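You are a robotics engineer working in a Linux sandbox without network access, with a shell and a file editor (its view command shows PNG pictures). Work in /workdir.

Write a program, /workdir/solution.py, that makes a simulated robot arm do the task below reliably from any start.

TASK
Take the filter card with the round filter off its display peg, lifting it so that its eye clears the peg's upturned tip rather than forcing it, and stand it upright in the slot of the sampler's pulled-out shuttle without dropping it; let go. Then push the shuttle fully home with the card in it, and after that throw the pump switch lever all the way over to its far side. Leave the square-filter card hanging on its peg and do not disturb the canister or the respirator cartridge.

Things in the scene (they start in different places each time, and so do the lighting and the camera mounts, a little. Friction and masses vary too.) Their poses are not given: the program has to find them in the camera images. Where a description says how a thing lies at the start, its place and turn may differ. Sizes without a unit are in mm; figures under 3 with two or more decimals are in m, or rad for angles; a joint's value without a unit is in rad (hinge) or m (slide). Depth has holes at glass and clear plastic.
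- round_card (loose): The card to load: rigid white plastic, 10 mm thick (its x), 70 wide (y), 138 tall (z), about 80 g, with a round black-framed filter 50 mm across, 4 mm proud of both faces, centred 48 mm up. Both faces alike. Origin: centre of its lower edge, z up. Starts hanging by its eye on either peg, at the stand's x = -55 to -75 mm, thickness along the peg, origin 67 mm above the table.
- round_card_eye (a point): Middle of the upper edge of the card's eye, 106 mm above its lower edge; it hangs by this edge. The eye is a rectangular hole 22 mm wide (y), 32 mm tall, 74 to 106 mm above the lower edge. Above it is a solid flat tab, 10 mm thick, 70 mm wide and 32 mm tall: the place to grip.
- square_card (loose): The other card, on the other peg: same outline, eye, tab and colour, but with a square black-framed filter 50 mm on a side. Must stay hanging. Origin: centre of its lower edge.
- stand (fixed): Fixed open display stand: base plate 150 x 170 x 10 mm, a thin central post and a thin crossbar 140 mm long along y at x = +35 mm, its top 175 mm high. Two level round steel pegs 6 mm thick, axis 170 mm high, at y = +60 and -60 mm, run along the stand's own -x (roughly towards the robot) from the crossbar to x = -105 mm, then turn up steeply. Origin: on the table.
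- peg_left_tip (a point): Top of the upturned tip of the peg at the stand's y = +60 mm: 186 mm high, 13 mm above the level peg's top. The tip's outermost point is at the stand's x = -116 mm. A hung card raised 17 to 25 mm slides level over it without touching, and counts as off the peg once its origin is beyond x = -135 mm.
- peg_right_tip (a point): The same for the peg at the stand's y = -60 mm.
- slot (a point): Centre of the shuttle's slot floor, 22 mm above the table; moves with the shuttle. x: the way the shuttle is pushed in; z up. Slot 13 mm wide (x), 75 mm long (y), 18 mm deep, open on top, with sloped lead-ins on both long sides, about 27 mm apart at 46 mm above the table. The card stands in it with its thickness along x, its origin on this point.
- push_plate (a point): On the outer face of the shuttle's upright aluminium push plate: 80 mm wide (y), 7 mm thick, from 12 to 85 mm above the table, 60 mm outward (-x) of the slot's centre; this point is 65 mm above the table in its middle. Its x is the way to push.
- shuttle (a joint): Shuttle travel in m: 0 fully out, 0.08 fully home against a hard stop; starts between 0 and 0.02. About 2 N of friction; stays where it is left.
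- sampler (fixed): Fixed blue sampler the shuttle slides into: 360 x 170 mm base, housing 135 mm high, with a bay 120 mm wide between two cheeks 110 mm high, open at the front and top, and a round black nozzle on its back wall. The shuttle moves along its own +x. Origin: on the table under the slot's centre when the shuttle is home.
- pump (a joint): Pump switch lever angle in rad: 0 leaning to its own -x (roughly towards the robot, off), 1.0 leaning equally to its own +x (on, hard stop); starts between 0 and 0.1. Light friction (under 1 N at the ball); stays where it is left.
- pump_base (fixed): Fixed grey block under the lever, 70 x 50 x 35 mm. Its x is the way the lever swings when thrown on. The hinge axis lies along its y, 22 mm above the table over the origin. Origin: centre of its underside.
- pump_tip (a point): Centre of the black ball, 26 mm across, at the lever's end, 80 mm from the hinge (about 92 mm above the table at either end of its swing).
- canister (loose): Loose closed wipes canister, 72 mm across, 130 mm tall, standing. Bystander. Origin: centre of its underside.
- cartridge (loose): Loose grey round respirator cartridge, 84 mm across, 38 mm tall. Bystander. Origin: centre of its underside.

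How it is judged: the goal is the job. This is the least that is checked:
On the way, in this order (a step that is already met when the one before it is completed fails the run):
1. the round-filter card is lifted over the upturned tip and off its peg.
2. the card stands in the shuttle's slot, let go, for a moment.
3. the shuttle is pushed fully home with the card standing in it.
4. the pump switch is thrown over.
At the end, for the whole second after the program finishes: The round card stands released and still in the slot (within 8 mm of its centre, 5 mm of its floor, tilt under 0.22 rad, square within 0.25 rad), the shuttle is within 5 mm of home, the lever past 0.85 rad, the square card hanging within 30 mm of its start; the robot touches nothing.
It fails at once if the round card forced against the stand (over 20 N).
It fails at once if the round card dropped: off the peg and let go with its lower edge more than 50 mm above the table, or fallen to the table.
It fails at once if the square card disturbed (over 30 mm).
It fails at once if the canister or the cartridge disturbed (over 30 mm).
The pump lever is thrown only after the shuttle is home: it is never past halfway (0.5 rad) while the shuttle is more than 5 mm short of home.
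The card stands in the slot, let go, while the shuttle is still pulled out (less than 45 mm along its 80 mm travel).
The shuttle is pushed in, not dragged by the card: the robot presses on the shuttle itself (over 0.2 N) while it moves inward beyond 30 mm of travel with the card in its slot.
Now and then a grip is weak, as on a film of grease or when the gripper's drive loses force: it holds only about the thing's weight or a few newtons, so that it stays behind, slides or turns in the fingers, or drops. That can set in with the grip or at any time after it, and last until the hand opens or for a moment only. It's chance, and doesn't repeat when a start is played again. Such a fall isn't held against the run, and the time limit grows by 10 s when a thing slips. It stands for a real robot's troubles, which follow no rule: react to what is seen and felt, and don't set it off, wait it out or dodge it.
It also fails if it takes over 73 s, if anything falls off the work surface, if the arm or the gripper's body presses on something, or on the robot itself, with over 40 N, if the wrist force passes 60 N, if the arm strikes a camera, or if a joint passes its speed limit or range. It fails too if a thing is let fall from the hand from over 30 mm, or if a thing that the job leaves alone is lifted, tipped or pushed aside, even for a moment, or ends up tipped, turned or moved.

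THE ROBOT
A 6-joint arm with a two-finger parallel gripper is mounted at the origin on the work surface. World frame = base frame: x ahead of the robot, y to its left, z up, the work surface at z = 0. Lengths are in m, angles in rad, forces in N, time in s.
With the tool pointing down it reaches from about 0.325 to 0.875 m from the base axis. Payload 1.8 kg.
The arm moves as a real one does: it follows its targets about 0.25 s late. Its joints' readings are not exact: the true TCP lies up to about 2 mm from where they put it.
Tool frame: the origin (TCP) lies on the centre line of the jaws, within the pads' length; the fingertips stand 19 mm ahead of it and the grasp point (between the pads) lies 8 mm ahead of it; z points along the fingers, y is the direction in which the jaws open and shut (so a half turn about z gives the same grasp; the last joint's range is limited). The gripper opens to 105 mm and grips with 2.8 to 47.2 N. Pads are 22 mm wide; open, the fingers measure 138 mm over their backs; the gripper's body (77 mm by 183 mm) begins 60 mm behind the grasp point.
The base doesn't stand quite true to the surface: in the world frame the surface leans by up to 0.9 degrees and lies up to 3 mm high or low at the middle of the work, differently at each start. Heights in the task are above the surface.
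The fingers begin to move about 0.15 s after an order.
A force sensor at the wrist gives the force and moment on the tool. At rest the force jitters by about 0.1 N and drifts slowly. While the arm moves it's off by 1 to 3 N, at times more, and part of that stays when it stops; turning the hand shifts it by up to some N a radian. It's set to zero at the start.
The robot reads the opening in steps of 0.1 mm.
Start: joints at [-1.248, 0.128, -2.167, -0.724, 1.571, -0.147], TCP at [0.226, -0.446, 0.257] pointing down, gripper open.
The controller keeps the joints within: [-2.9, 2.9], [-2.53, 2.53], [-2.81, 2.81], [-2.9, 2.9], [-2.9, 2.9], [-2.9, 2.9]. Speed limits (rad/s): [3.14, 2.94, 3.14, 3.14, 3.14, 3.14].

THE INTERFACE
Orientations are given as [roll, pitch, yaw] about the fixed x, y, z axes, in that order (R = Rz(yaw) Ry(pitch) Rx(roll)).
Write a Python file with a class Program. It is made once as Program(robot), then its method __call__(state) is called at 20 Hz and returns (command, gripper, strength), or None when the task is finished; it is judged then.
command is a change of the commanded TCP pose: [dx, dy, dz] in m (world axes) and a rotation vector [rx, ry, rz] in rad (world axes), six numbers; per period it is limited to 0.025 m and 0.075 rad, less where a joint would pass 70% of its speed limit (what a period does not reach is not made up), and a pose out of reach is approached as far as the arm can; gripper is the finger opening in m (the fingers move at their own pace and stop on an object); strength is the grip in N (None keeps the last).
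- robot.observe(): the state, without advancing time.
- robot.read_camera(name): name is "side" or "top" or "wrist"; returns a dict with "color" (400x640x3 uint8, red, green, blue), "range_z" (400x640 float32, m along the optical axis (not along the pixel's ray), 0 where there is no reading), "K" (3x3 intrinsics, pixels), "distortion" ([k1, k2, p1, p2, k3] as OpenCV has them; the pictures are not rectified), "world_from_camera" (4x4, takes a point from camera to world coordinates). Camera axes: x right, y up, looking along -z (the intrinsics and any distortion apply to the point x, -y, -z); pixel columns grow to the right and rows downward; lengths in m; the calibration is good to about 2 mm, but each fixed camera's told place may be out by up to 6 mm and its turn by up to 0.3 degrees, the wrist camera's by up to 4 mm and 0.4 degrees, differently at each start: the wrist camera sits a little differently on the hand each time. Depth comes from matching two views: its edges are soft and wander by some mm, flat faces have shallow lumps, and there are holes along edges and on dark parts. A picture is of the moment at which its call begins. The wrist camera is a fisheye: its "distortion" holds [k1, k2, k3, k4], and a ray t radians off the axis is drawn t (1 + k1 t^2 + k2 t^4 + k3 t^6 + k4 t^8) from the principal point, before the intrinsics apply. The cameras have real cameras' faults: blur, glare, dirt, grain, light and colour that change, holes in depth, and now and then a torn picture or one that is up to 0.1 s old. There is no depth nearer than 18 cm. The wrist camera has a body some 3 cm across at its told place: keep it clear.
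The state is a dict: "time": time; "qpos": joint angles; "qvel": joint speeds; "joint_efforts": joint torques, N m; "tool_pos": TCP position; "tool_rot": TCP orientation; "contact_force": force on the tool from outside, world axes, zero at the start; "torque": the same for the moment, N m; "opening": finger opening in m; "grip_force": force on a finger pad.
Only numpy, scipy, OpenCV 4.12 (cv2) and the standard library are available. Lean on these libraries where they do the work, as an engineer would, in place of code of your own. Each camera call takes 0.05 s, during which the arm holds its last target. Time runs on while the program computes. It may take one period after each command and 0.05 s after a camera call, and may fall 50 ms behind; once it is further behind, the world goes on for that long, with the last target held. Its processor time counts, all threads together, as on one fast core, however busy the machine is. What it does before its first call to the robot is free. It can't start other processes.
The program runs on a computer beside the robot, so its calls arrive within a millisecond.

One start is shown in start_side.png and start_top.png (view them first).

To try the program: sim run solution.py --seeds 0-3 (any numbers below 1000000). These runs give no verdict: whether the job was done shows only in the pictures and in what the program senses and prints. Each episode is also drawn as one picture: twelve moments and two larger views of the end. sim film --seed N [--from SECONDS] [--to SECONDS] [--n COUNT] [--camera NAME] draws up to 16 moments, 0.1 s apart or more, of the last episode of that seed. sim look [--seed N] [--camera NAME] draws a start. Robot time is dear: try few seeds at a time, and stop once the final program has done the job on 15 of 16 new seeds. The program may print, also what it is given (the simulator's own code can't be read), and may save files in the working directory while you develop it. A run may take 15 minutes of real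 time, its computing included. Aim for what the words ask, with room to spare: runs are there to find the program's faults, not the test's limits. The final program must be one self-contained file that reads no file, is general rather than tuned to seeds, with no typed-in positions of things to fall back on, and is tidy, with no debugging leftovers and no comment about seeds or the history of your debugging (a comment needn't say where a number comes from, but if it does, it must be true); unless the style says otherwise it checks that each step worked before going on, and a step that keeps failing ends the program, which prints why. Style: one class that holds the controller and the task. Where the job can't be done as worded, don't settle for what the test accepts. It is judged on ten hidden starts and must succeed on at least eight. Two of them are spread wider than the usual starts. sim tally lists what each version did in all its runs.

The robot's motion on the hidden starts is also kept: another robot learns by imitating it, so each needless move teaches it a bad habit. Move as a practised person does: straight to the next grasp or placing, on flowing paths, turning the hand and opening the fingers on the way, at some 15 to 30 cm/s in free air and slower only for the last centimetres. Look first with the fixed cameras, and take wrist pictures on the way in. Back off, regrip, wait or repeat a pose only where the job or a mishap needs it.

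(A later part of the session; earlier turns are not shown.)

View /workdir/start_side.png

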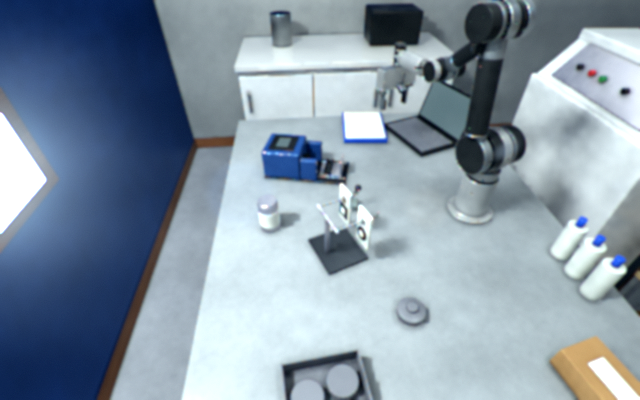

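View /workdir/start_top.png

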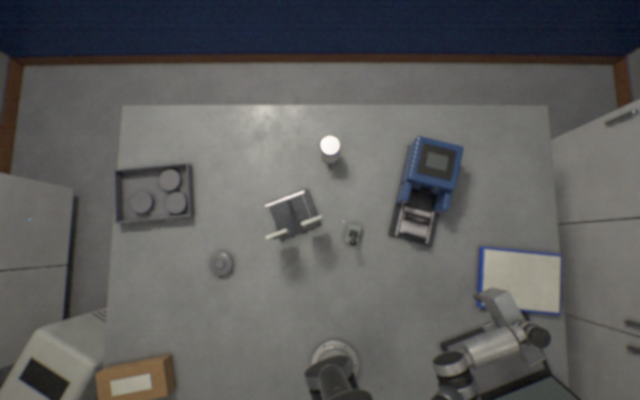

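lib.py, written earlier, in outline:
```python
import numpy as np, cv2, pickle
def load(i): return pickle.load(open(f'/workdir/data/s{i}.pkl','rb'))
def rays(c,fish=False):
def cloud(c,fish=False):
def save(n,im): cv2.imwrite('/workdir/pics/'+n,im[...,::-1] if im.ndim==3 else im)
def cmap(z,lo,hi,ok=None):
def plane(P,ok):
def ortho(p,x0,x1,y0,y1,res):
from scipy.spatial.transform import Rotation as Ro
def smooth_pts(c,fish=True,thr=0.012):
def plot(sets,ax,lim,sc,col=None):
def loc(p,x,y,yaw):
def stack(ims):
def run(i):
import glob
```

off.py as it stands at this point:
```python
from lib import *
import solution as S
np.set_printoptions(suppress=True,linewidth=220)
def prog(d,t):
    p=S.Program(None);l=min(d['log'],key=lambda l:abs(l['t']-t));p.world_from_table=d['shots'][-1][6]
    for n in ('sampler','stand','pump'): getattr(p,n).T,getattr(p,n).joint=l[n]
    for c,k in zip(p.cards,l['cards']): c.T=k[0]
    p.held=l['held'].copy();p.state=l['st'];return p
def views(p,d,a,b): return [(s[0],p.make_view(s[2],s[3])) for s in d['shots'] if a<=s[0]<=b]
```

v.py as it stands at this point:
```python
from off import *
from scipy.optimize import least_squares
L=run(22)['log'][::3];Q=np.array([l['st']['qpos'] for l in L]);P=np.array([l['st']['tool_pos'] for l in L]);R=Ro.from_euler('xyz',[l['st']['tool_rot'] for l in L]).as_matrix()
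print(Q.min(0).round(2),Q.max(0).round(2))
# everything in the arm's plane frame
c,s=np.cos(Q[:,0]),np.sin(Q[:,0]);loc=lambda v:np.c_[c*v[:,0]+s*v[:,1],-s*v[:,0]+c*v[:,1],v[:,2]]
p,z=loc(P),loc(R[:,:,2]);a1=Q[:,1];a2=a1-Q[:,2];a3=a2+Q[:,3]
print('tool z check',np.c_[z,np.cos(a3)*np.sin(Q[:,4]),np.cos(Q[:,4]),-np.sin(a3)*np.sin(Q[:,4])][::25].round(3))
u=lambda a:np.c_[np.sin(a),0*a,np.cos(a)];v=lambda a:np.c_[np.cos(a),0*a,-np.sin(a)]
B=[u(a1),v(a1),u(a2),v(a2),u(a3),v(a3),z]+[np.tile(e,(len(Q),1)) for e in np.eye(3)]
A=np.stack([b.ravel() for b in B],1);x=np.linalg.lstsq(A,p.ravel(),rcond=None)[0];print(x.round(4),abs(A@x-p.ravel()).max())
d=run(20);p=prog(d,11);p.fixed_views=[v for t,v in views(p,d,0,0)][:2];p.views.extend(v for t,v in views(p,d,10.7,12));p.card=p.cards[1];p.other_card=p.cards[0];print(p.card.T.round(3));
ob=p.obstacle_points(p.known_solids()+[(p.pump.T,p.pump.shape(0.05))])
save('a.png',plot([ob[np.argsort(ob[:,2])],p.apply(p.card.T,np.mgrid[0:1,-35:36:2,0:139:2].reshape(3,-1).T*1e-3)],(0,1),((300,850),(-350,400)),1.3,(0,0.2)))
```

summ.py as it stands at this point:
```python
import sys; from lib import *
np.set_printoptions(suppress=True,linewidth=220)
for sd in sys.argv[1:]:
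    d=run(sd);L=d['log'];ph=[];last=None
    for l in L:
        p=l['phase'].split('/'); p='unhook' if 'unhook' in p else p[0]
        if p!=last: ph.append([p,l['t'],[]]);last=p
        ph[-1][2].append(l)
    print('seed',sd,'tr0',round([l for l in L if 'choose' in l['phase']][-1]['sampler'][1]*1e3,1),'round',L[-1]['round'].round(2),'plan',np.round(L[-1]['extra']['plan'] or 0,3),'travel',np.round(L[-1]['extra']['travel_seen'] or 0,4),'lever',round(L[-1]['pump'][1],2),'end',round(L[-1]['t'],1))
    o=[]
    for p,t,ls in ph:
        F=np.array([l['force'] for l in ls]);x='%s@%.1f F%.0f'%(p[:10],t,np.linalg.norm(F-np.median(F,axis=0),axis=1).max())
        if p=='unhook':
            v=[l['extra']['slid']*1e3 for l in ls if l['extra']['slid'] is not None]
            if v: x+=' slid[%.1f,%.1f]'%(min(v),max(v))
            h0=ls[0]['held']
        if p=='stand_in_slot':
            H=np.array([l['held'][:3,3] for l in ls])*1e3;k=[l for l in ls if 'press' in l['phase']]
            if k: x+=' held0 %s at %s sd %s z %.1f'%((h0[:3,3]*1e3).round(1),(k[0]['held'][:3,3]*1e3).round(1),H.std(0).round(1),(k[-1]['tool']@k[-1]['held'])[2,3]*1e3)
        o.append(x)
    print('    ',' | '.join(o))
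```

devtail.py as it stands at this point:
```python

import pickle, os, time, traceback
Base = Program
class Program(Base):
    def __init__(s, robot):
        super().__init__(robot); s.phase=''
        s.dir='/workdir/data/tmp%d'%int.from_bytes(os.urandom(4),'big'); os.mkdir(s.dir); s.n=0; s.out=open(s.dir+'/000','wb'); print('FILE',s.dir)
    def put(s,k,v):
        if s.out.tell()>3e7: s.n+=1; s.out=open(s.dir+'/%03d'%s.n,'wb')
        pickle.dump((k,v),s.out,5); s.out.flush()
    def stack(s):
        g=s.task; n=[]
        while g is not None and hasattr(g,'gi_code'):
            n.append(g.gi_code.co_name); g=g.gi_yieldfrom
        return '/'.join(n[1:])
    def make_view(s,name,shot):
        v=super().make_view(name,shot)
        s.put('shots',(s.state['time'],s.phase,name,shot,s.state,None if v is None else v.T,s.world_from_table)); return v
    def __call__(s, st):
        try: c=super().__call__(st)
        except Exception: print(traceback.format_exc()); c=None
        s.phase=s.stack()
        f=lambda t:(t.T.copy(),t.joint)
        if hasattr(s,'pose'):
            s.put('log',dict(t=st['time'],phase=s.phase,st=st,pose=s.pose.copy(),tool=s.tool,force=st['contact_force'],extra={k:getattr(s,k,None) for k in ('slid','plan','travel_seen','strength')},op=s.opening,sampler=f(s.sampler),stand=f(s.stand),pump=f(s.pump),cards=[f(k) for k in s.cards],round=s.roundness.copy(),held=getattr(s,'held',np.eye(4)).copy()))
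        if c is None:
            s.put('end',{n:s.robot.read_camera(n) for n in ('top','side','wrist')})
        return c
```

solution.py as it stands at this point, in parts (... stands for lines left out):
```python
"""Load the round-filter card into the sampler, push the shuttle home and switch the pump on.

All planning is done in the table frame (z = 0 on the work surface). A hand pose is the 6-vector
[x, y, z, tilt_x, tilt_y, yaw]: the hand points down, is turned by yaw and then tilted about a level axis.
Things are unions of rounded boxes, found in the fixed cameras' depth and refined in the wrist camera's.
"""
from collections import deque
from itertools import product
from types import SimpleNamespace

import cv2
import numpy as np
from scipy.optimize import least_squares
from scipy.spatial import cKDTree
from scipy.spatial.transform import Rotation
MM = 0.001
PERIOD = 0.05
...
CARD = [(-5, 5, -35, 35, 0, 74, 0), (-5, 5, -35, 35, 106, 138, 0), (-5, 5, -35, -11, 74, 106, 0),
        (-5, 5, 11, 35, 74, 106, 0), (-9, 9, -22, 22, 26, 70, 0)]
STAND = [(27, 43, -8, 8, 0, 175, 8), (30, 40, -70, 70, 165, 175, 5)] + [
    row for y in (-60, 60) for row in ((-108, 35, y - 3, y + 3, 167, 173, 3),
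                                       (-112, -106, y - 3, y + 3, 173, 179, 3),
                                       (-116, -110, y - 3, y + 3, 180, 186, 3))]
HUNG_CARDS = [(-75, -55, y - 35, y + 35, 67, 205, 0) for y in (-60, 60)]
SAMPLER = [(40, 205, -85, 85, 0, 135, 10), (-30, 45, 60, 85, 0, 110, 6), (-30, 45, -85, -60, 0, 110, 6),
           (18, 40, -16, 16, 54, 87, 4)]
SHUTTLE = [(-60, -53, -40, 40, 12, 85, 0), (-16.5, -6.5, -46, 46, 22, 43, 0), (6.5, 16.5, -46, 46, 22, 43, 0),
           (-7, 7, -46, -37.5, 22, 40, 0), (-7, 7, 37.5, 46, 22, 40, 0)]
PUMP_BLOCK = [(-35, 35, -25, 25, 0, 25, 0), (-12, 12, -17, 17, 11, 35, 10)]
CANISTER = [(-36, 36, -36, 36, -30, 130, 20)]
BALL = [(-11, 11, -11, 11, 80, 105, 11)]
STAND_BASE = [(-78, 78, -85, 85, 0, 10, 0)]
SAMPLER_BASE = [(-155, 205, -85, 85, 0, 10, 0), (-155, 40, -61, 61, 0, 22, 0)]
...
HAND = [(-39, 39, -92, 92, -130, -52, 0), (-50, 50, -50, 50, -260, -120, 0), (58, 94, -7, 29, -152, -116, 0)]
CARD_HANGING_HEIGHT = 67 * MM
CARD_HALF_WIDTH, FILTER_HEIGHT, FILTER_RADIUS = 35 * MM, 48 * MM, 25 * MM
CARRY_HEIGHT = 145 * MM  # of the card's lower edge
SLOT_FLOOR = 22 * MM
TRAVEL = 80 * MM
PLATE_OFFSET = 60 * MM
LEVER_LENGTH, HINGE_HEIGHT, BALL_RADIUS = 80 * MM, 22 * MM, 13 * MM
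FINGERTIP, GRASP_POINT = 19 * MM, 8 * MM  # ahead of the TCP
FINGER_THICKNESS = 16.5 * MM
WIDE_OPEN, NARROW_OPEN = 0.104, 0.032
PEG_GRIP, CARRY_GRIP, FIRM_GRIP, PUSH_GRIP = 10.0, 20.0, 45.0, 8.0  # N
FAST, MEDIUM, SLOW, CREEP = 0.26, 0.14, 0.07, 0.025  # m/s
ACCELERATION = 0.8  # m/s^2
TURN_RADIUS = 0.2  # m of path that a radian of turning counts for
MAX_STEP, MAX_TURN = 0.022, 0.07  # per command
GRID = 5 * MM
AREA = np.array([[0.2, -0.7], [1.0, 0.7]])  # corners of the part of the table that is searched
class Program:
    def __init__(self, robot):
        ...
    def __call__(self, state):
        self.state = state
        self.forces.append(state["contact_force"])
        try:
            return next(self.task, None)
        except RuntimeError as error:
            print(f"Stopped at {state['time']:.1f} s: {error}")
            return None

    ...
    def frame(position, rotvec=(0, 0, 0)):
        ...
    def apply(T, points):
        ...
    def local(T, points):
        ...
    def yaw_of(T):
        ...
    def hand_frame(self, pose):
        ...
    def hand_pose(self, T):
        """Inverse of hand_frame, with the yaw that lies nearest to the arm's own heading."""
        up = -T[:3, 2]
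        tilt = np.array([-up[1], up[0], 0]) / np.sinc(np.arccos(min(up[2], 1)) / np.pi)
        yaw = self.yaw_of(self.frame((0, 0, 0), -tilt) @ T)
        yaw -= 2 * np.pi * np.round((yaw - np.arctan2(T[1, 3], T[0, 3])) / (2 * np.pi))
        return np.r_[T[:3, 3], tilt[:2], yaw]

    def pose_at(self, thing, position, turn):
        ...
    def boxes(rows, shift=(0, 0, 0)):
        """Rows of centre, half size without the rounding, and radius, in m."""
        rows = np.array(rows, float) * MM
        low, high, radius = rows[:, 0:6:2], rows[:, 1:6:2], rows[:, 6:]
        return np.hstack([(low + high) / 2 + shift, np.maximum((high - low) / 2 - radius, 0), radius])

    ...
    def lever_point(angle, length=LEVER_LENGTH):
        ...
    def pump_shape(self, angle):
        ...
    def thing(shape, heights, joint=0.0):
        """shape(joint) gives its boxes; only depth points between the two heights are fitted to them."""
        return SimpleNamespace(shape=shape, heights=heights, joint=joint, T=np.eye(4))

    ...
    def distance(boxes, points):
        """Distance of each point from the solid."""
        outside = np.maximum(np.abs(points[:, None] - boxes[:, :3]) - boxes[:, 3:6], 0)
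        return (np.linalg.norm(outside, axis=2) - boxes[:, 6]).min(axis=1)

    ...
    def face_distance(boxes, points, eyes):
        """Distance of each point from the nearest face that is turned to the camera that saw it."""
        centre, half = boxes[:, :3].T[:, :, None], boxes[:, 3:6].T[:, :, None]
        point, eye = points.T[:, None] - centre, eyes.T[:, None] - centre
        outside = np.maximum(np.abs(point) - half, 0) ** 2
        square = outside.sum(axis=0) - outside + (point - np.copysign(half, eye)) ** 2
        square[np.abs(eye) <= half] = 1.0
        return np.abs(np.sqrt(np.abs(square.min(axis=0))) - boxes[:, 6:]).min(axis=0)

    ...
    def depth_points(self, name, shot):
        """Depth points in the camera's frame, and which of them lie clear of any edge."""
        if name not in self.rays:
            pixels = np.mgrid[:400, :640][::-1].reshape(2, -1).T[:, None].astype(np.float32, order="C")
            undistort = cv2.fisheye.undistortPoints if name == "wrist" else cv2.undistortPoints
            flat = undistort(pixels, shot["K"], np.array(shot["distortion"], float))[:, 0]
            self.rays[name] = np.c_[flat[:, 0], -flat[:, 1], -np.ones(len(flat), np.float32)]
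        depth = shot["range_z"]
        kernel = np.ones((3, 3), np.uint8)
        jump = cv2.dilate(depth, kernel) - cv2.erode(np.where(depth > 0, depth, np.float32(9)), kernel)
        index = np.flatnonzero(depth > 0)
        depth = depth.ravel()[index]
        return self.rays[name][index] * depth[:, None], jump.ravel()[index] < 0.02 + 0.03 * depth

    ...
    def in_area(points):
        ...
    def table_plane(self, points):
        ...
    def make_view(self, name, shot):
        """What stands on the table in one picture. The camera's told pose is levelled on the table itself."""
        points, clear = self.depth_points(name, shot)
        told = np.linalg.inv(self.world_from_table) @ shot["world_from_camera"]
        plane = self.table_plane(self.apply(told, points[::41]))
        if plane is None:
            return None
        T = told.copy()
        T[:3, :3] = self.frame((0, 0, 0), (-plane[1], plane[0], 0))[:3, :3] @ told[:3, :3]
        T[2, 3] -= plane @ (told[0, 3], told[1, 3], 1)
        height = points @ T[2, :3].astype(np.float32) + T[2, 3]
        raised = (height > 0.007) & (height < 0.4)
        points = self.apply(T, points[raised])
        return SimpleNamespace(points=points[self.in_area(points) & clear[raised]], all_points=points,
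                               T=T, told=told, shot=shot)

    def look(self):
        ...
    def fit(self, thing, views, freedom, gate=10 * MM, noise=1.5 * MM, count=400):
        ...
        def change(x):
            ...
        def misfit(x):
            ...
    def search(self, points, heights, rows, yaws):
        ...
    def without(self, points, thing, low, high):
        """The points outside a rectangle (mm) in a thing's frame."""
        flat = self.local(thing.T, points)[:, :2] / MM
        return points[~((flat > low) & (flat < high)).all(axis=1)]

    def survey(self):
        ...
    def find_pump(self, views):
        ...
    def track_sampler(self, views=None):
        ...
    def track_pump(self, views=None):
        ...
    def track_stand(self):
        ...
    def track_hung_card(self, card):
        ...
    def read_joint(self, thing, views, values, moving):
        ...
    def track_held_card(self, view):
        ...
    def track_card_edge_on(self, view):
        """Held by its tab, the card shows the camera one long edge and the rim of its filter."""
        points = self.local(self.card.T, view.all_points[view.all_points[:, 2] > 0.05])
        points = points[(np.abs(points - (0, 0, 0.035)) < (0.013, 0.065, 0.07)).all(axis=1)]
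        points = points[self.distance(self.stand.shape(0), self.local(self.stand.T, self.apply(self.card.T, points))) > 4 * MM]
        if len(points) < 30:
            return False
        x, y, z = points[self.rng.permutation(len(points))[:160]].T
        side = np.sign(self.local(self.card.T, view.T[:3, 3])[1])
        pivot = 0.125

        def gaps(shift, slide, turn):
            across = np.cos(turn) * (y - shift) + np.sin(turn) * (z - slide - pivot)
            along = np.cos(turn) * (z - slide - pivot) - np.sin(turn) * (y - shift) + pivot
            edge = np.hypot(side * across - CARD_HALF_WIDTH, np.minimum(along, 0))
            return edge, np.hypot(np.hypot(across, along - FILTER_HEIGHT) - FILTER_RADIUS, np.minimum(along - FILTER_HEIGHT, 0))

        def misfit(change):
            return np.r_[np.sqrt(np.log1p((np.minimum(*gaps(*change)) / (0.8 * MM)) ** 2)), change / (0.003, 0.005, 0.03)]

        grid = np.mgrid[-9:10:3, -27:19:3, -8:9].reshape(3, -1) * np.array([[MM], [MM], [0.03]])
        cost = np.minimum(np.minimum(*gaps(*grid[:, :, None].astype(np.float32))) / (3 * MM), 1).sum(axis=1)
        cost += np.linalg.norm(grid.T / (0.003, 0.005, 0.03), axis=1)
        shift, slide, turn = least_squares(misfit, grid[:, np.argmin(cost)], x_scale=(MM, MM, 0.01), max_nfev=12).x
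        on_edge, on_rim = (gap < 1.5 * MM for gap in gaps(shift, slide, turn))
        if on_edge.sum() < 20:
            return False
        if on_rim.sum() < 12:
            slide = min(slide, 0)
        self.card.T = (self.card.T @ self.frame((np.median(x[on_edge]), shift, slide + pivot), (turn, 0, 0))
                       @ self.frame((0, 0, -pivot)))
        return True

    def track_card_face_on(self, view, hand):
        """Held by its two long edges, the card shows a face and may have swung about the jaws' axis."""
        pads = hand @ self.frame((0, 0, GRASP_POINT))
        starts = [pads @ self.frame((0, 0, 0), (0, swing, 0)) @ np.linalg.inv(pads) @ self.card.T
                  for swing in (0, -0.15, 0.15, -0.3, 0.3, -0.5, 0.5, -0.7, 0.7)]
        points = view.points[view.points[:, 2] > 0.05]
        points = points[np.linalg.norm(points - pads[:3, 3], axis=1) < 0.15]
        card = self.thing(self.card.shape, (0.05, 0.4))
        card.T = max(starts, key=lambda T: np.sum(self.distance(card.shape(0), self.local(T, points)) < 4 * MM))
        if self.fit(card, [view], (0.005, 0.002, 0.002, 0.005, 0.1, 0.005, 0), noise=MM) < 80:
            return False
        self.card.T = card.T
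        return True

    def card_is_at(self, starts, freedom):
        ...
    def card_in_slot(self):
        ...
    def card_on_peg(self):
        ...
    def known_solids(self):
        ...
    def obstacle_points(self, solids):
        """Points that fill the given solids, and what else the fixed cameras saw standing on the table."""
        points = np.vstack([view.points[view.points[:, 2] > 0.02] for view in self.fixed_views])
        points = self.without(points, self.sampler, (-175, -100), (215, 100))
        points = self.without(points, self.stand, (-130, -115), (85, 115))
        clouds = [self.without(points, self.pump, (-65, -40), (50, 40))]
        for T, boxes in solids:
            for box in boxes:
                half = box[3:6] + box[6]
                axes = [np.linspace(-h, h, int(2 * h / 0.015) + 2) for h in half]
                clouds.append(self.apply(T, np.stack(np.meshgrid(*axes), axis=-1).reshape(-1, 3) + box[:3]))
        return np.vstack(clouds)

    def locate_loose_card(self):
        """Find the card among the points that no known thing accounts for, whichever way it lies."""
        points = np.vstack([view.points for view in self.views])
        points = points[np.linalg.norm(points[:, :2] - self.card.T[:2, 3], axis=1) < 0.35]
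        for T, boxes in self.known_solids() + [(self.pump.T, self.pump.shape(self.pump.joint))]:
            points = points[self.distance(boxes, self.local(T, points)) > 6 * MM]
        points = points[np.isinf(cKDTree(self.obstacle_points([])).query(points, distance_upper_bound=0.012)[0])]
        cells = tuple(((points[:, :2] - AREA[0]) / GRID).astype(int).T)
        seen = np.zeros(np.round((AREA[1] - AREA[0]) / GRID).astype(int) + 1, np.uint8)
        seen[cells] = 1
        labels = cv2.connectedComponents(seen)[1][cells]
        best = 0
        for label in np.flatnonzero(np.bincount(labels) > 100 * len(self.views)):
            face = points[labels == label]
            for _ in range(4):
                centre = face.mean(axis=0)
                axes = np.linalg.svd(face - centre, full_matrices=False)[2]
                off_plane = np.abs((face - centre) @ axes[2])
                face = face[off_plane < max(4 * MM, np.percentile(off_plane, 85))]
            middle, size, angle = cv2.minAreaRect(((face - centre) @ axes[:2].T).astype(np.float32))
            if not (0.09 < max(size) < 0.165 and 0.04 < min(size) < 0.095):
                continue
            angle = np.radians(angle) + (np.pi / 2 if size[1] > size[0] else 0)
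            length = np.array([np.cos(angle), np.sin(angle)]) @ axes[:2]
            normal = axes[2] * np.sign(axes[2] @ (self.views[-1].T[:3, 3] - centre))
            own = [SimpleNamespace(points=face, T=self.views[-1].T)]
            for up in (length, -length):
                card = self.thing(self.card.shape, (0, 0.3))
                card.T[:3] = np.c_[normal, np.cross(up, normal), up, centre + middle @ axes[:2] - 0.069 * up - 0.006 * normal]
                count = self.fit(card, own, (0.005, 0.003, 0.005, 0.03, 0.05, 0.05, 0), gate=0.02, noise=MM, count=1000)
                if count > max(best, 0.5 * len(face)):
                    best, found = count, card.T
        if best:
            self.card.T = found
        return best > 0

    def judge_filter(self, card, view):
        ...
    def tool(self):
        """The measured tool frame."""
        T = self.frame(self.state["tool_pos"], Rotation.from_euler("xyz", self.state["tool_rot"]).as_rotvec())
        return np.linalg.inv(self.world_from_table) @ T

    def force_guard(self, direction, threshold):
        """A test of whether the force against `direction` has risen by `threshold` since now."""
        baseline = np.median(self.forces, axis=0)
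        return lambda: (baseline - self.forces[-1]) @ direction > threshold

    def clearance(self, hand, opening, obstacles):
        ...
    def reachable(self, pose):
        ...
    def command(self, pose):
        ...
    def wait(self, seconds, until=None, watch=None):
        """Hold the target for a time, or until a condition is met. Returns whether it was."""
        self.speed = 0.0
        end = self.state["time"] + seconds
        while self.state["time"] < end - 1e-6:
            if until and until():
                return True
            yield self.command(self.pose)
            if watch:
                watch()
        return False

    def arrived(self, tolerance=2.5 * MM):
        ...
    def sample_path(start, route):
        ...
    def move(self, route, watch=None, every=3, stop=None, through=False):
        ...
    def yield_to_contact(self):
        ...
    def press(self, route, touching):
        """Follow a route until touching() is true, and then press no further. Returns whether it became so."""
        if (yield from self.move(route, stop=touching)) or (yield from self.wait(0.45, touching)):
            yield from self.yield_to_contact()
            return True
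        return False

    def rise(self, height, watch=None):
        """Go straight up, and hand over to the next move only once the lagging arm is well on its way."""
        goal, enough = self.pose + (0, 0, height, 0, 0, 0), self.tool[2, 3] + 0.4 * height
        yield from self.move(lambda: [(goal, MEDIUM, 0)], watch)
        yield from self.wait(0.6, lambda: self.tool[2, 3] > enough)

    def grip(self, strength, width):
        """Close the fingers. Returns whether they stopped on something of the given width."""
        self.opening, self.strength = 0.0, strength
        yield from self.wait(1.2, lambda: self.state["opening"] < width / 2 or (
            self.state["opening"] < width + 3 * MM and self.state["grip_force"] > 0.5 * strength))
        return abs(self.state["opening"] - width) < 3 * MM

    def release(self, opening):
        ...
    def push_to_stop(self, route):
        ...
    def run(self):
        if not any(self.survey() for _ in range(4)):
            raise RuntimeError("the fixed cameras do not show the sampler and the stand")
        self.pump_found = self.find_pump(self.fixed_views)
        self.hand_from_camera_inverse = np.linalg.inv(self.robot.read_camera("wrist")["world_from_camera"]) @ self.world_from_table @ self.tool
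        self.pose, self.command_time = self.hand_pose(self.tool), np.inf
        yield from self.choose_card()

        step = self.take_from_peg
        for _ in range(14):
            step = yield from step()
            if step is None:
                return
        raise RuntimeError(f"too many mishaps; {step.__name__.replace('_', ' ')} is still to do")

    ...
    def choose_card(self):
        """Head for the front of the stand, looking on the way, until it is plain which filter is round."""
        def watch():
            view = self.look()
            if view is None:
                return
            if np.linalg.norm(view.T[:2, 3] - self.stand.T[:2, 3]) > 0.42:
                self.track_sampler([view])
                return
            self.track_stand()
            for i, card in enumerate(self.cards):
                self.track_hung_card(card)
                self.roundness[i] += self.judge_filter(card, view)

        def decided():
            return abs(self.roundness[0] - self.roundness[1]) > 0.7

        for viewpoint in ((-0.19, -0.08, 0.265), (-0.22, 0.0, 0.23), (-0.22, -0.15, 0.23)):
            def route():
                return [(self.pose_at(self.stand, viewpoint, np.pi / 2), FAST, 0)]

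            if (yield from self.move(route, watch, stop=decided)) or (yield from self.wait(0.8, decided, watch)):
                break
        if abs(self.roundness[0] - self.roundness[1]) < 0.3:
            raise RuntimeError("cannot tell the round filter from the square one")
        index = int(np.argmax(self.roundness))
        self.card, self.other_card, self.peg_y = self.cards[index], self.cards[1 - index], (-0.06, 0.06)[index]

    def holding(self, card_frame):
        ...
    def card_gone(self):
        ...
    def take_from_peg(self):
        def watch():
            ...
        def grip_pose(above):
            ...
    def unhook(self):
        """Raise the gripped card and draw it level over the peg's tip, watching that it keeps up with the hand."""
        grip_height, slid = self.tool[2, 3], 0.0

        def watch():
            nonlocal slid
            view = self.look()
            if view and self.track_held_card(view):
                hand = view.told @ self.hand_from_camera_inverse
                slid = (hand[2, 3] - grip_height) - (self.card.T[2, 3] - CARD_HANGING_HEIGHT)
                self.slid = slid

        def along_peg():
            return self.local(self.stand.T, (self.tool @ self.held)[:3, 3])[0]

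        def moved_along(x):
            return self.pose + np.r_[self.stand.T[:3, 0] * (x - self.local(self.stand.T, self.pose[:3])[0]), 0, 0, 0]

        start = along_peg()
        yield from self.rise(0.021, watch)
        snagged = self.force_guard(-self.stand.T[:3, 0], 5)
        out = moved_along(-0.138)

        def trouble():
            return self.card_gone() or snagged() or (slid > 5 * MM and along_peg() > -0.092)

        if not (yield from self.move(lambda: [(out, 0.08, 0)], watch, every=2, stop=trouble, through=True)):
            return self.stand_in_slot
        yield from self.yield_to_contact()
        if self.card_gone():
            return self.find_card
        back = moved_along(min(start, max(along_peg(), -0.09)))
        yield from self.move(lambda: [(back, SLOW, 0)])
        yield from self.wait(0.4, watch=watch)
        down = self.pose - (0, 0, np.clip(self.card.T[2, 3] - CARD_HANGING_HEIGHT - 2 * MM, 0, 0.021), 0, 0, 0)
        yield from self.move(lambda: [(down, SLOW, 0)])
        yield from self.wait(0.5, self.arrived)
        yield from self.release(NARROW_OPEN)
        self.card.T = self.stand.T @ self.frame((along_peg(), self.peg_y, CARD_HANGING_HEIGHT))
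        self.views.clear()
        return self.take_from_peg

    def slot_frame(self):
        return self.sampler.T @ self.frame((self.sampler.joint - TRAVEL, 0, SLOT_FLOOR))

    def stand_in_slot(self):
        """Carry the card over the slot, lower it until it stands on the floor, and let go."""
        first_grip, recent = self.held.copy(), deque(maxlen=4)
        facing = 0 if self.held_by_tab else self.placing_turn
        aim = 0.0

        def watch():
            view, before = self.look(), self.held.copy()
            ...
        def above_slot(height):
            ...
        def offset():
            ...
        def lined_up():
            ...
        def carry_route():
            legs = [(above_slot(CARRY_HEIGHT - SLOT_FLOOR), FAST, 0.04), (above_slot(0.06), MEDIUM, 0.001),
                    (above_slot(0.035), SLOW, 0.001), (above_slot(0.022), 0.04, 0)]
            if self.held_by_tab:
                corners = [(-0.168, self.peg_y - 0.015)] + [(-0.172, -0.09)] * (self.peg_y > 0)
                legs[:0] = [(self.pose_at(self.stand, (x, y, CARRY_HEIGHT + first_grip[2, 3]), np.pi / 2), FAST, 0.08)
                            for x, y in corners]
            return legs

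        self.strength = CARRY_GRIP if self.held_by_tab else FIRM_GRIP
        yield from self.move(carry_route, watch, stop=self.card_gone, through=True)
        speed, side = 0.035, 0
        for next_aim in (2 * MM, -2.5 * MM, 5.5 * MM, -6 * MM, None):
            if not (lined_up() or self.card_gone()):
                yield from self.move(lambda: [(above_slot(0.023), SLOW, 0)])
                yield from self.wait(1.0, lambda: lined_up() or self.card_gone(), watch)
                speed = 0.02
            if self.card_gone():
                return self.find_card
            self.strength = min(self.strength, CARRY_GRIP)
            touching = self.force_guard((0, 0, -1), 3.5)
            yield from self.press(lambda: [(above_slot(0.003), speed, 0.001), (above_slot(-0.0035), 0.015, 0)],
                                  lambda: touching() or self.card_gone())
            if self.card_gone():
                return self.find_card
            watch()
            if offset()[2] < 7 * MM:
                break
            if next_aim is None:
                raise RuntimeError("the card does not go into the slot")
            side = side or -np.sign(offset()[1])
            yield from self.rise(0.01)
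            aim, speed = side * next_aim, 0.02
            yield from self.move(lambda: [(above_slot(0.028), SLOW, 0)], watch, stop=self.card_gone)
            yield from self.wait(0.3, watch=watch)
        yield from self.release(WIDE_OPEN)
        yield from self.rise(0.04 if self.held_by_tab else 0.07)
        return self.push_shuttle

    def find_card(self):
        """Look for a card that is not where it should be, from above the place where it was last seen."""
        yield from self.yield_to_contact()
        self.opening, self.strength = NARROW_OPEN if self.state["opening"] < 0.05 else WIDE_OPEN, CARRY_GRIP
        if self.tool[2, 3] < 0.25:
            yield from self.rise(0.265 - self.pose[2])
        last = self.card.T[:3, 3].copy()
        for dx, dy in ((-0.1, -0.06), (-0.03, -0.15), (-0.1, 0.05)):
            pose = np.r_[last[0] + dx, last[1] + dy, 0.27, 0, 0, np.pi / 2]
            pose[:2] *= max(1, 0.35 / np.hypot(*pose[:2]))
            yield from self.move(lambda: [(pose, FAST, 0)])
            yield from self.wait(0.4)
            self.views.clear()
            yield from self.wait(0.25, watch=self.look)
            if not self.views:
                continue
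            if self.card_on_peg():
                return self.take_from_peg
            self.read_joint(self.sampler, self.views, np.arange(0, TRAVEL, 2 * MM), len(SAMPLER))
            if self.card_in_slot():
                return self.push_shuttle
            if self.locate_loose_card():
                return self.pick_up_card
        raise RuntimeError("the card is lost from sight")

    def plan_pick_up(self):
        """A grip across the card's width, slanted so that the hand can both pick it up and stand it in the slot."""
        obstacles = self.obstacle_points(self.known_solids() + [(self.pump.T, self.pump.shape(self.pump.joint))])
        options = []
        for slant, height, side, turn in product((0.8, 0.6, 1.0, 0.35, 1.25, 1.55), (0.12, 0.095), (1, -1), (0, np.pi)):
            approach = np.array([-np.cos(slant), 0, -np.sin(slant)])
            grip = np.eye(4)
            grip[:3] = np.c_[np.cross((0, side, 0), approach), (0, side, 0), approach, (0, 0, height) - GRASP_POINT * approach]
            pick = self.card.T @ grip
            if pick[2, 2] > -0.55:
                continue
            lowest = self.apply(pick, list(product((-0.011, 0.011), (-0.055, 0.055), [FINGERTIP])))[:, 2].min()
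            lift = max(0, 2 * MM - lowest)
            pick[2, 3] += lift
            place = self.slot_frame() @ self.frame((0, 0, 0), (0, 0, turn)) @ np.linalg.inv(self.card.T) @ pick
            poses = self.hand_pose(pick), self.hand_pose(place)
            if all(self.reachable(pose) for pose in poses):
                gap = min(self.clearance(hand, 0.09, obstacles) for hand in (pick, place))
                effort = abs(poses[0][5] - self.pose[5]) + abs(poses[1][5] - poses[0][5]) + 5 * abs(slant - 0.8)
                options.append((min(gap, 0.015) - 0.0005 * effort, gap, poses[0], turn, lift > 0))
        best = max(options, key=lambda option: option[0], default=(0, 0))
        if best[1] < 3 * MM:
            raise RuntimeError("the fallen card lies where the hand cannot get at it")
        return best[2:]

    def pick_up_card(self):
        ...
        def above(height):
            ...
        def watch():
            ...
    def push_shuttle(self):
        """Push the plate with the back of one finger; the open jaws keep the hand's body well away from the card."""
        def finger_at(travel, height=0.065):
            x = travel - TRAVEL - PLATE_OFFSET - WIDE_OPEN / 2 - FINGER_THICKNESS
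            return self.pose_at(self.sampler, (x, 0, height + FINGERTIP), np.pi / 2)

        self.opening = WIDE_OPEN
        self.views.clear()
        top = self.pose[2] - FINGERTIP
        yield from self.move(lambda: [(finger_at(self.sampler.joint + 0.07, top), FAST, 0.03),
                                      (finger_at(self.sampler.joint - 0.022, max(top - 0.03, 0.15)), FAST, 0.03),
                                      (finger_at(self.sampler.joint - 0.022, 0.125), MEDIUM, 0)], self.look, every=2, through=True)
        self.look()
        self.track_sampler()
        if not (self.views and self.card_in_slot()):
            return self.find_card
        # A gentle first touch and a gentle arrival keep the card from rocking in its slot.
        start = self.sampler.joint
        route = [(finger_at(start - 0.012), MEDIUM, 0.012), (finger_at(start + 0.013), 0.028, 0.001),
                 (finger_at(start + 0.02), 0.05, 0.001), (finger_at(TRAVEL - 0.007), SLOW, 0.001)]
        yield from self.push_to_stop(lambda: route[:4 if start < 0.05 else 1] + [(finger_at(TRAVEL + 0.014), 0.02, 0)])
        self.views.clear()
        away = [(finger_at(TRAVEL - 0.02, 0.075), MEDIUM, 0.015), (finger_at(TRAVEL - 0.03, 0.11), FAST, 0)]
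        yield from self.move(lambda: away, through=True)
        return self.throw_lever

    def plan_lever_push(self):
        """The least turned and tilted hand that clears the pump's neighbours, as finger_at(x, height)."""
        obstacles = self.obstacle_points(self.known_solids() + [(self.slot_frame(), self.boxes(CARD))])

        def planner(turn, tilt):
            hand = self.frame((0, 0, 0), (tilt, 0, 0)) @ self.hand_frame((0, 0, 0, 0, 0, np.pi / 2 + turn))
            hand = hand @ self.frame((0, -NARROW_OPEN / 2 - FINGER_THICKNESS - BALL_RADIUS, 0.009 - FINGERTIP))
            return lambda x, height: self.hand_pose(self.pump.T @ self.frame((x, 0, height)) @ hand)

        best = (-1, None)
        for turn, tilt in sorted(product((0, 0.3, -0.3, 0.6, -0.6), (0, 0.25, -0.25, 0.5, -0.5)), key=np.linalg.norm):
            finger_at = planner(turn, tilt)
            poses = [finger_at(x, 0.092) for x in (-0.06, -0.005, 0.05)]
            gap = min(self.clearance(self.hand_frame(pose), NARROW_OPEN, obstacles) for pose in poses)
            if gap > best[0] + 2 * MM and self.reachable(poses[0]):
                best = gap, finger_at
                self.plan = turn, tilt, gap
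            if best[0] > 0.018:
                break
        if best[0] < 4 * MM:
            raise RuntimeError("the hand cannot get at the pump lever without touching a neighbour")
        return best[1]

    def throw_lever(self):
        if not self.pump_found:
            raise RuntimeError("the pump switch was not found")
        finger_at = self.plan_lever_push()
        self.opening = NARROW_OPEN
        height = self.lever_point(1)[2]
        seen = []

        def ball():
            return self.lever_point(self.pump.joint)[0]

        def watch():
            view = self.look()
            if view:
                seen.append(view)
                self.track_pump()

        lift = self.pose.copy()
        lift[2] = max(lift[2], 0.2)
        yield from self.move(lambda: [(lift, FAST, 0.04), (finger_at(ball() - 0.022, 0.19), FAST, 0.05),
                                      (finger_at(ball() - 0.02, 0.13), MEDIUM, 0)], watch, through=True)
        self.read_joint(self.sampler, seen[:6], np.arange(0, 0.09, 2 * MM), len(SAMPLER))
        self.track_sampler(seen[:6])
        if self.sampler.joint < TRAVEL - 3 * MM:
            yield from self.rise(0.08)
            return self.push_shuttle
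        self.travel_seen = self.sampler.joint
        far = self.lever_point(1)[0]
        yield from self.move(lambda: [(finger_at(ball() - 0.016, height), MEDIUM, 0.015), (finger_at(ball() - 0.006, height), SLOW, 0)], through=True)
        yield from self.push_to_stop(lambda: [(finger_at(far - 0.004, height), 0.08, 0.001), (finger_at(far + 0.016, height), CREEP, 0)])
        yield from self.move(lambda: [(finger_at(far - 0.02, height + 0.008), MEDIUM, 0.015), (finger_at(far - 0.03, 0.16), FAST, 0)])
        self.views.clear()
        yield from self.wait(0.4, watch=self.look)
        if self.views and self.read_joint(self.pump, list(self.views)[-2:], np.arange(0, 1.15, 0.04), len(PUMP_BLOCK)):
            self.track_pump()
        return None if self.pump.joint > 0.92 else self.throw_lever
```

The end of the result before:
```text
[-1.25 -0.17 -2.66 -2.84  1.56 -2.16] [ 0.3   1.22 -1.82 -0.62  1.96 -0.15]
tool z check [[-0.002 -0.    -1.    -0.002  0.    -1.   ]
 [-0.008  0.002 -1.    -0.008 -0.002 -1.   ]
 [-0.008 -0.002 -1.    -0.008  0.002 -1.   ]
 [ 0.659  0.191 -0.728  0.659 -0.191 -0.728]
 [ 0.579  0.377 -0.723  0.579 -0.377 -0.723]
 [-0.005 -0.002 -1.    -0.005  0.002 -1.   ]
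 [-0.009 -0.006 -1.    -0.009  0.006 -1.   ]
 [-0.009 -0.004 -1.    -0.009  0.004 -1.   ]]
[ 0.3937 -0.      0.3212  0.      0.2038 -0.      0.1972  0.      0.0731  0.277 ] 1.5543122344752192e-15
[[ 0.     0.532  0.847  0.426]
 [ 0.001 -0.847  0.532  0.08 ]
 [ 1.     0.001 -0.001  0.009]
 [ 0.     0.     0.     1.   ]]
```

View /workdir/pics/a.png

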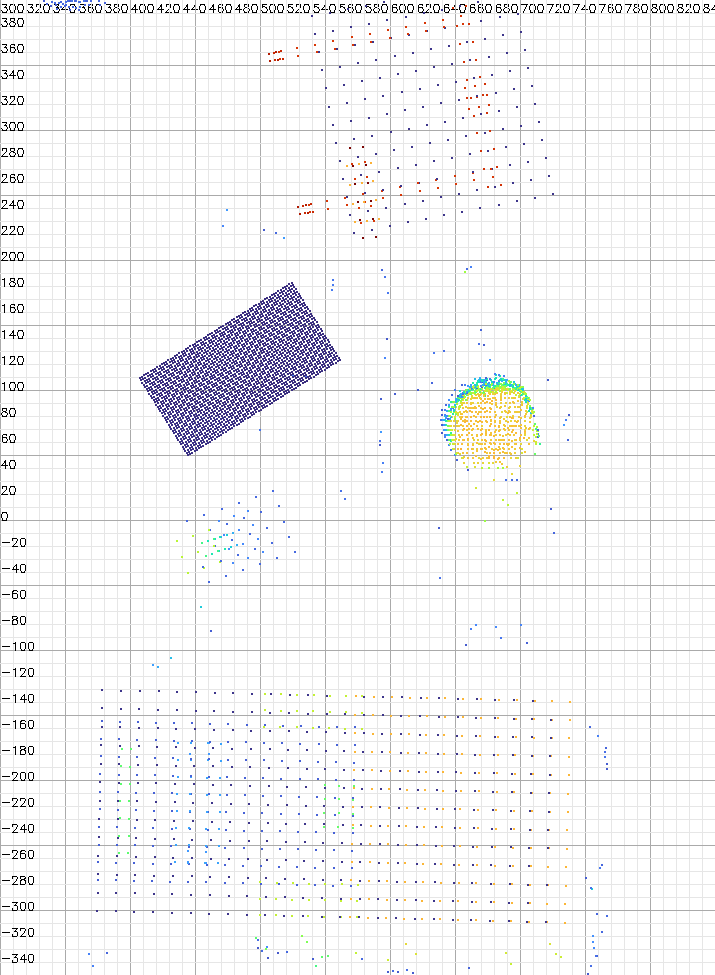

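```bash
cd /workdir; cat > solution.py <<'E'
"""Load the round-filter card into the sampler, push the shuttle home and switch the pump on.

All planning is done in the table frame (z = 0 on the work surface). A hand pose is the 6-vector
[x, y, z, tilt_x, tilt_y, yaw]: the hand points down, is turned by yaw and then tilted about a level axis.
Things are unions of rounded boxes, found in the fixed cameras' depth and refined in the wrist camera's.
"""
from collections import deque
from itertools import product
from types import SimpleNamespace

import cv2
import numpy as np
from scipy.optimize import least_squares
from scipy.spatial import cKDTree
from scipy.spatial.transform import Rotation

MM = 0.001
PERIOD = 0.05

# Shapes in mm, one rounded box to a row: x from, to, y from, to, z from, to, edge radius.
CARD = [(-5, 5, -35, 35, 0, 74, 0), (-5, 5, -35, 35, 106, 138, 0), (-5, 5, -35, -11, 74, 106, 0),
        (-5, 5, 11, 35, 74, 106, 0), (-9, 9, -22, 22, 26, 70, 0)]
STAND = [(27, 43, -8, 8, 0, 175, 8), (30, 40, -70, 70, 165, 175, 5)] + [
    row for y in (-60, 60) for row in ((-108, 35, y - 3, y + 3, 167, 173, 3),
                                       (-112, -106, y - 3, y + 3, 173, 179, 3),
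                                       (-116, -110, y - 3, y + 3, 180, 186, 3))]
STAND_BASE = [(-78, 78, -85, 85, 0, 10, 0)]
HUNG_CARDS = [(-75, -55, y - 35, y + 35, 67, 205, 0) for y in (-60, 60)]
SAMPLER = [(40, 205, -85, 85, 0, 135, 10), (-30, 45, 60, 85, 0, 110, 6), (-30, 45, -85, -60, 0, 110, 6),
           (18, 40, -16, 16, 54, 87, 4)]
SAMPLER_BASE = [(-155, 205, -85, 85, 0, 10, 0), (-155, 40, -61, 61, 0, 22, 0)]
SHUTTLE = [(-60, -53, -40, 40, 12, 85, 0), (-16.5, -6.5, -46, 46, 22, 43, 0), (6.5, 16.5, -46, 46, 22, 43, 0),
           (-7, 7, -46, -37.5, 22, 40, 0), (-7, 7, 37.5, 46, 22, 40, 0)]
PUMP_BLOCK = [(-35, 35, -25, 25, 0, 25, 0), (-12, 12, -17, 17, 11, 35, 10)]
BALL = [(-11, 11, -11, 11, 80, 105, 11)]
CANISTER = [(-36, 36, -36, 36, -30, 130, 30)]
# In the tool frame: the gripper's body, the wrist behind it and the wrist camera.
HAND = [(-39, 39, -92, 92, -130, -52, 0), (-50, 50, -50, 50, -260, -120, 30), (58, 94, -7, 29, -152, -116, 0)]
PLATE_BOX, BALL_BOX = len(SAMPLER), len(PUMP_BLOCK)  # rows in the sampler's and the pump's whole shapes

PEG_Y = (-60 * MM, 60 * MM)
HANGING_HEIGHT, CARRY_HEIGHT = 67 * MM, 145 * MM  # of the card's lower edge
CARD_HALF_WIDTH, FILTER_HEIGHT, FILTER_RADIUS = 35 * MM, 48 * MM, 25 * MM
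SLOT_FLOOR, TRAVEL, PLATE_OFFSET, PLATE_TOP = 22 * MM, 80 * MM, 60 * MM, 85 * MM
LEVER_LENGTH, HINGE_HEIGHT, BALL_RADIUS = 80 * MM, 22 * MM, 13 * MM

SHOULDER_HEIGHT, SIDE_OFFSET = 0.277, 0.0731
UPPER_ARM, FOREARM, WRIST_LINK, HAND_LENGTH = 0.3937, 0.3212, 0.2038, 0.1972
JOINT_LIMITS = np.array([2.9, 2.53, 2.81, 2.9, 2.9, 2.9])
FINGERTIP, GRASP_POINT = 19 * MM, 8 * MM  # ahead of the TCP
FINGER_THICKNESS = 16.5 * MM
WIDE_OPEN, ACROSS_OPEN, NARROW_OPEN = 0.104, 0.09, 0.032
PEG_GRIP, CARRY_GRIP, FIRM_GRIP, PUSH_GRIP = 7.0, 20.0, 45.0, 8.0  # N

FAST, MEDIUM, SLOW, CREEP = 0.26, 0.14, 0.07, 0.02  # m/s
ACCELERATION = 0.8  # m/s^2
TURN_RADIUS = 0.2  # m of path that a radian of turning counts for
MAX_STEP, MAX_TURN = 0.022, 0.07  # per command
DOWN = (0, 0, -1)

GRID = 5 * MM
AREA = np.array([[0.2, -0.7], [1.0, 0.7]])  # corners of the part of the table that is searched
AREA_CELLS = np.round((AREA[1] - AREA[0]) / GRID).astype(int) + 1


class Program:
    def __init__(self, robot):
        self.robot = robot
        self.state = None
        self.forces = deque(maxlen=5)

        self.rng = np.random.default_rng(0)
        self.rays = {}
        self.world_from_table = np.eye(4)
        self.camera_from_tool = None
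        self.fixed_views, self.overview, self.views = [], [], deque(maxlen=4)

        self.sampler = self.thing(self.sampler_shape, (0.027, 0.127), joint=0.01)
        self.pump = self.thing(self.pump_shape, (0.008, 0.12), joint=0.05)
        self.stand = self.thing(lambda _: self.boxes(STAND), (0.02, 0.19))
        self.canister = self.thing(lambda _: self.boxes(CANISTER), (0.02, 0.14))
        self.cards = [self.card_at(np.eye(4)) for _ in PEG_Y]
        self.roundness = np.zeros(2)
        self.pump_seen = False
        self.card = self.other_card = self.peg_y = None
        self.held = np.eye(4)  # the card's pose in the tool frame
        self.held_by_tab, self.placing_turn, self.card_seated = True, 0.0, False

        self.pose, self.command_time = None, np.inf
        self.speed, self.heading = 0.0, np.zeros(6)
        self.opening, self.strength = NARROW_OPEN, CARRY_GRIP
        self.task = self.run()

    def __call__(self, state):
        self.state = state
        self.forces.append(state["contact_force"])
        try:
            return next(self.task, None)
        except RuntimeError as error:
            print(f"Stopped at {state['time']:.1f} s: {error}")
            return None

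    # ------------------------------------------------------------------ geometry

    @staticmethod
    def frame(position=(0, 0, 0), rotvec=(0, 0, 0)):
        T = np.eye(4)
        T[:3, :3], T[:3, 3] = cv2.Rodrigues(np.array(rotvec, float))[0], position
        return T

    @staticmethod
    def apply(T, points):
        return np.asarray(points) @ T[:3, :3].T + T[:3, 3]

    @staticmethod
    def local(T, points):
        return (np.asarray(points) - T[:3, 3]) @ T[:3, :3]

    @staticmethod
    def yaw_of(T):
        return np.arctan2(T[1, 0], T[0, 0])

    def hand_frame(self, pose):
        return self.frame(pose[:3], (pose[3], pose[4], 0)) @ self.frame(rotvec=(0, 0, pose[5])) @ np.diag([1, -1, -1, 1])

    def hand_pose(self, T):
        """Inverse of hand_frame, with the yaw that lies nearest to the arm's own heading."""
        up = -T[:3, 2]
        tilt = np.array([-up[1], up[0], 0]) / np.sinc(np.arccos(min(up[2], 1)) / np.pi)
        yaw = self.yaw_of(self.frame(rotvec=-tilt) @ T)
        yaw -= 2 * np.pi * np.round((yaw - np.arctan2(T[1, 3], T[0, 3])) / (2 * np.pi))
        return np.r_[T[:3, 3], tilt[:2], yaw]

    def pose_at_stand(self, position):
        """The hand pointing down at a position in the stand's frame, its jaws opening along the pegs."""
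        return np.r_[self.apply(self.stand.T, position), 0, 0, self.yaw_of(self.stand.T) + np.pi / 2]

    def slot_frame(self):
        return self.sampler.T @ self.frame((self.sampler.joint - TRAVEL, 0, SLOT_FLOOR))

    def hanging_frame(self, x, y):
        return self.stand.T @ self.frame((x, y, HANGING_HEIGHT))

    @staticmethod
    def boxes(rows, shift=(0, 0, 0)):
        """Rows of centre, half size without the rounding, and radius, in m."""
        rows = np.array(rows, float) * MM
        low, high, radius = rows[:, 0:6:2], rows[:, 1:6:2], rows[:, 6:]
        return np.hstack([(low + high) / 2 + shift, np.maximum((high - low) / 2 - radius, 0), radius])

    @staticmethod
    def lever_point(angle, length=LEVER_LENGTH):
        return np.array([length * np.sin(angle - 0.5), 0, HINGE_HEIGHT + length * np.cos(angle - 0.5)])

    def pump_shape(self, angle):
        rod = [np.r_[self.lever_point(angle, length * MM), 0, 0, 0, 5 * MM] for length in (22, 34, 46, 58)]
        return np.vstack([self.boxes(PUMP_BLOCK), np.r_[self.lever_point(angle), 0, 0, 0, BALL_RADIUS], *rod])

    def sampler_shape(self, travel):
        return np.vstack([self.boxes(SAMPLER), self.boxes(SHUTTLE, (travel - TRAVEL, 0, 0))])

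    @staticmethod
    def thing(shape, heights, T=None, joint=0.0):
        """shape(joint) gives its boxes; only depth points between the two heights are fitted to them."""
        return SimpleNamespace(shape=shape, heights=heights, joint=joint, T=np.eye(4) if T is None else T)

    def card_at(self, T, lowest=0.05):
        return self.thing(lambda _: self.boxes(CARD), (lowest, 0.4), T)

    @staticmethod
    def distance(boxes, points):
        """Distance of each point from the solid."""
        outside = np.maximum(np.abs(points[:, None] - boxes[:, :3]) - boxes[:, 3:6], 0)
        return (np.linalg.norm(outside, axis=2) - boxes[:, 6]).min(axis=1)

    @staticmethod
    def face_distance(boxes, points, eyes):
        """Distance of each point from the nearest face that is turned to the camera that saw it."""
        centre, half = boxes[:, :3].T[:, :, None], boxes[:, 3:6].T[:, :, None]
        point, eye = points.T[:, None] - centre, eyes.T[:, None] - centre
        outside = np.maximum(np.abs(point) - half, 0) ** 2
        square = outside.sum(axis=0) - outside + (point - np.copysign(half, eye)) ** 2
        square[np.abs(eye) <= half] = 1.0
        return np.abs(np.sqrt(np.abs(square.min(axis=0))) - boxes[:, 6:]).min(axis=0)

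    def arm_posture(self, hand):
        """Joint angles for a tool frame (elbow up), and the places of the fourth and the fifth joint."""
        hand = self.world_from_table @ hand
        wrist = self.apply(hand, (0, 0, -HAND_LENGTH))
        base = np.arctan2(wrist[1], wrist[0]) - np.arcsin(min(SIDE_OFFSET / np.hypot(*wrist[:2]), 1))
        plane = self.frame((0, 0, SHOULDER_HEIGHT), (0, 0, base))
        x, y, z = (plane[:3, :3].T @ hand[:3, :3]).T
        pitch = np.arctan2(-z[2], z[0])
        link = np.array([np.sin(pitch), 0, np.cos(pitch)])
        fourth = self.local(plane, wrist) - WRIST_LINK * link
        bend = np.arccos(np.clip((fourth[0] ** 2 + fourth[2] ** 2 - UPPER_ARM ** 2 - FOREARM ** 2)
                                 / (2 * UPPER_ARM * FOREARM), -1, 1))
        shoulder = np.arctan2(fourth[0], fourth[2]) - np.arctan2(FOREARM * np.sin(bend), UPPER_ARM + FOREARM * np.cos(bend))
        angles = [base, shoulder, -bend, pitch - shoulder - bend, np.arccos(-z[1]), np.arctan2(-link @ y, link @ x)]
        return np.array(angles), self.apply(plane, fourth), wrist

    def reachable(self, pose):
        angles, fourth, _ = self.arm_posture(self.hand_frame(pose))
        return (np.abs(angles) < JOINT_LIMITS - 0.07).all() and angles[2] < -0.3 and fourth[2] > 0.1

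    def clearance(self, pose, opening, obstacles):
        """The smallest gap, up to 40 mm, between the hand or the wrist link and any of the points."""
        hand, inner = self.hand_frame(pose), opening / 2 / MM
        fingers = [(-11, 11, inner, inner + 17, -52, 19, 0), (-11, 11, -inner - 17, -inner, -52, 19, 0)]
        near = self.local(hand, obstacles)
        near = near[(np.abs(near[:, :2]) < 0.14).all(axis=1) & (near[:, 2] < 0.06)]
        link = np.linspace(*self.arm_posture(hand)[1:], 6)
        tall = obstacles[obstacles[:, 2] > link[:, 2].min() - 0.09]
        return min(self.distance(self.boxes(HAND + fingers), near).min(initial=0.04),
                   np.linalg.norm(tall[:, None] - link, axis=2).min(initial=1) - 0.05)

    # ------------------------------------------------------------------ pictures and fitting

    def depth_points(self, name, shot):
        """Depth points in the camera's frame, and which of them lie clear of any edge."""
        if name not in self.rays:
            pixels = np.mgrid[:400, :640][::-1].reshape(2, -1).T[:, None].astype(np.float32, order="C")
            undistort = cv2.fisheye.undistortPoints if name == "wrist" else cv2.undistortPoints
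            flat = undistort(pixels, shot["K"], np.array(shot["distortion"], float))[:, 0]
            self.rays[name] = np.c_[flat[:, 0], -flat[:, 1], -np.ones(len(flat), np.float32)]
        depth = shot["range_z"]
        kernel = np.ones((3, 3), np.uint8)
        jump = cv2.dilate(depth, kernel) - cv2.erode(np.where(depth > 0, depth, np.float32(9)), kernel)
        index = np.flatnonzero(depth > 0)
        depth = depth.ravel()[index]
        return self.rays[name][index] * depth[:, None], jump.ravel()[index] < 0.02 + 0.03 * depth

    @staticmethod
    def in_area(points):
        x, y = points[:, 0], points[:, 1]
        return (x > AREA[0, 0]) & (x < AREA[1, 0]) & (y > AREA[0, 1]) & (y < AREA[1, 1])

    @staticmethod
    def cells_of(points):
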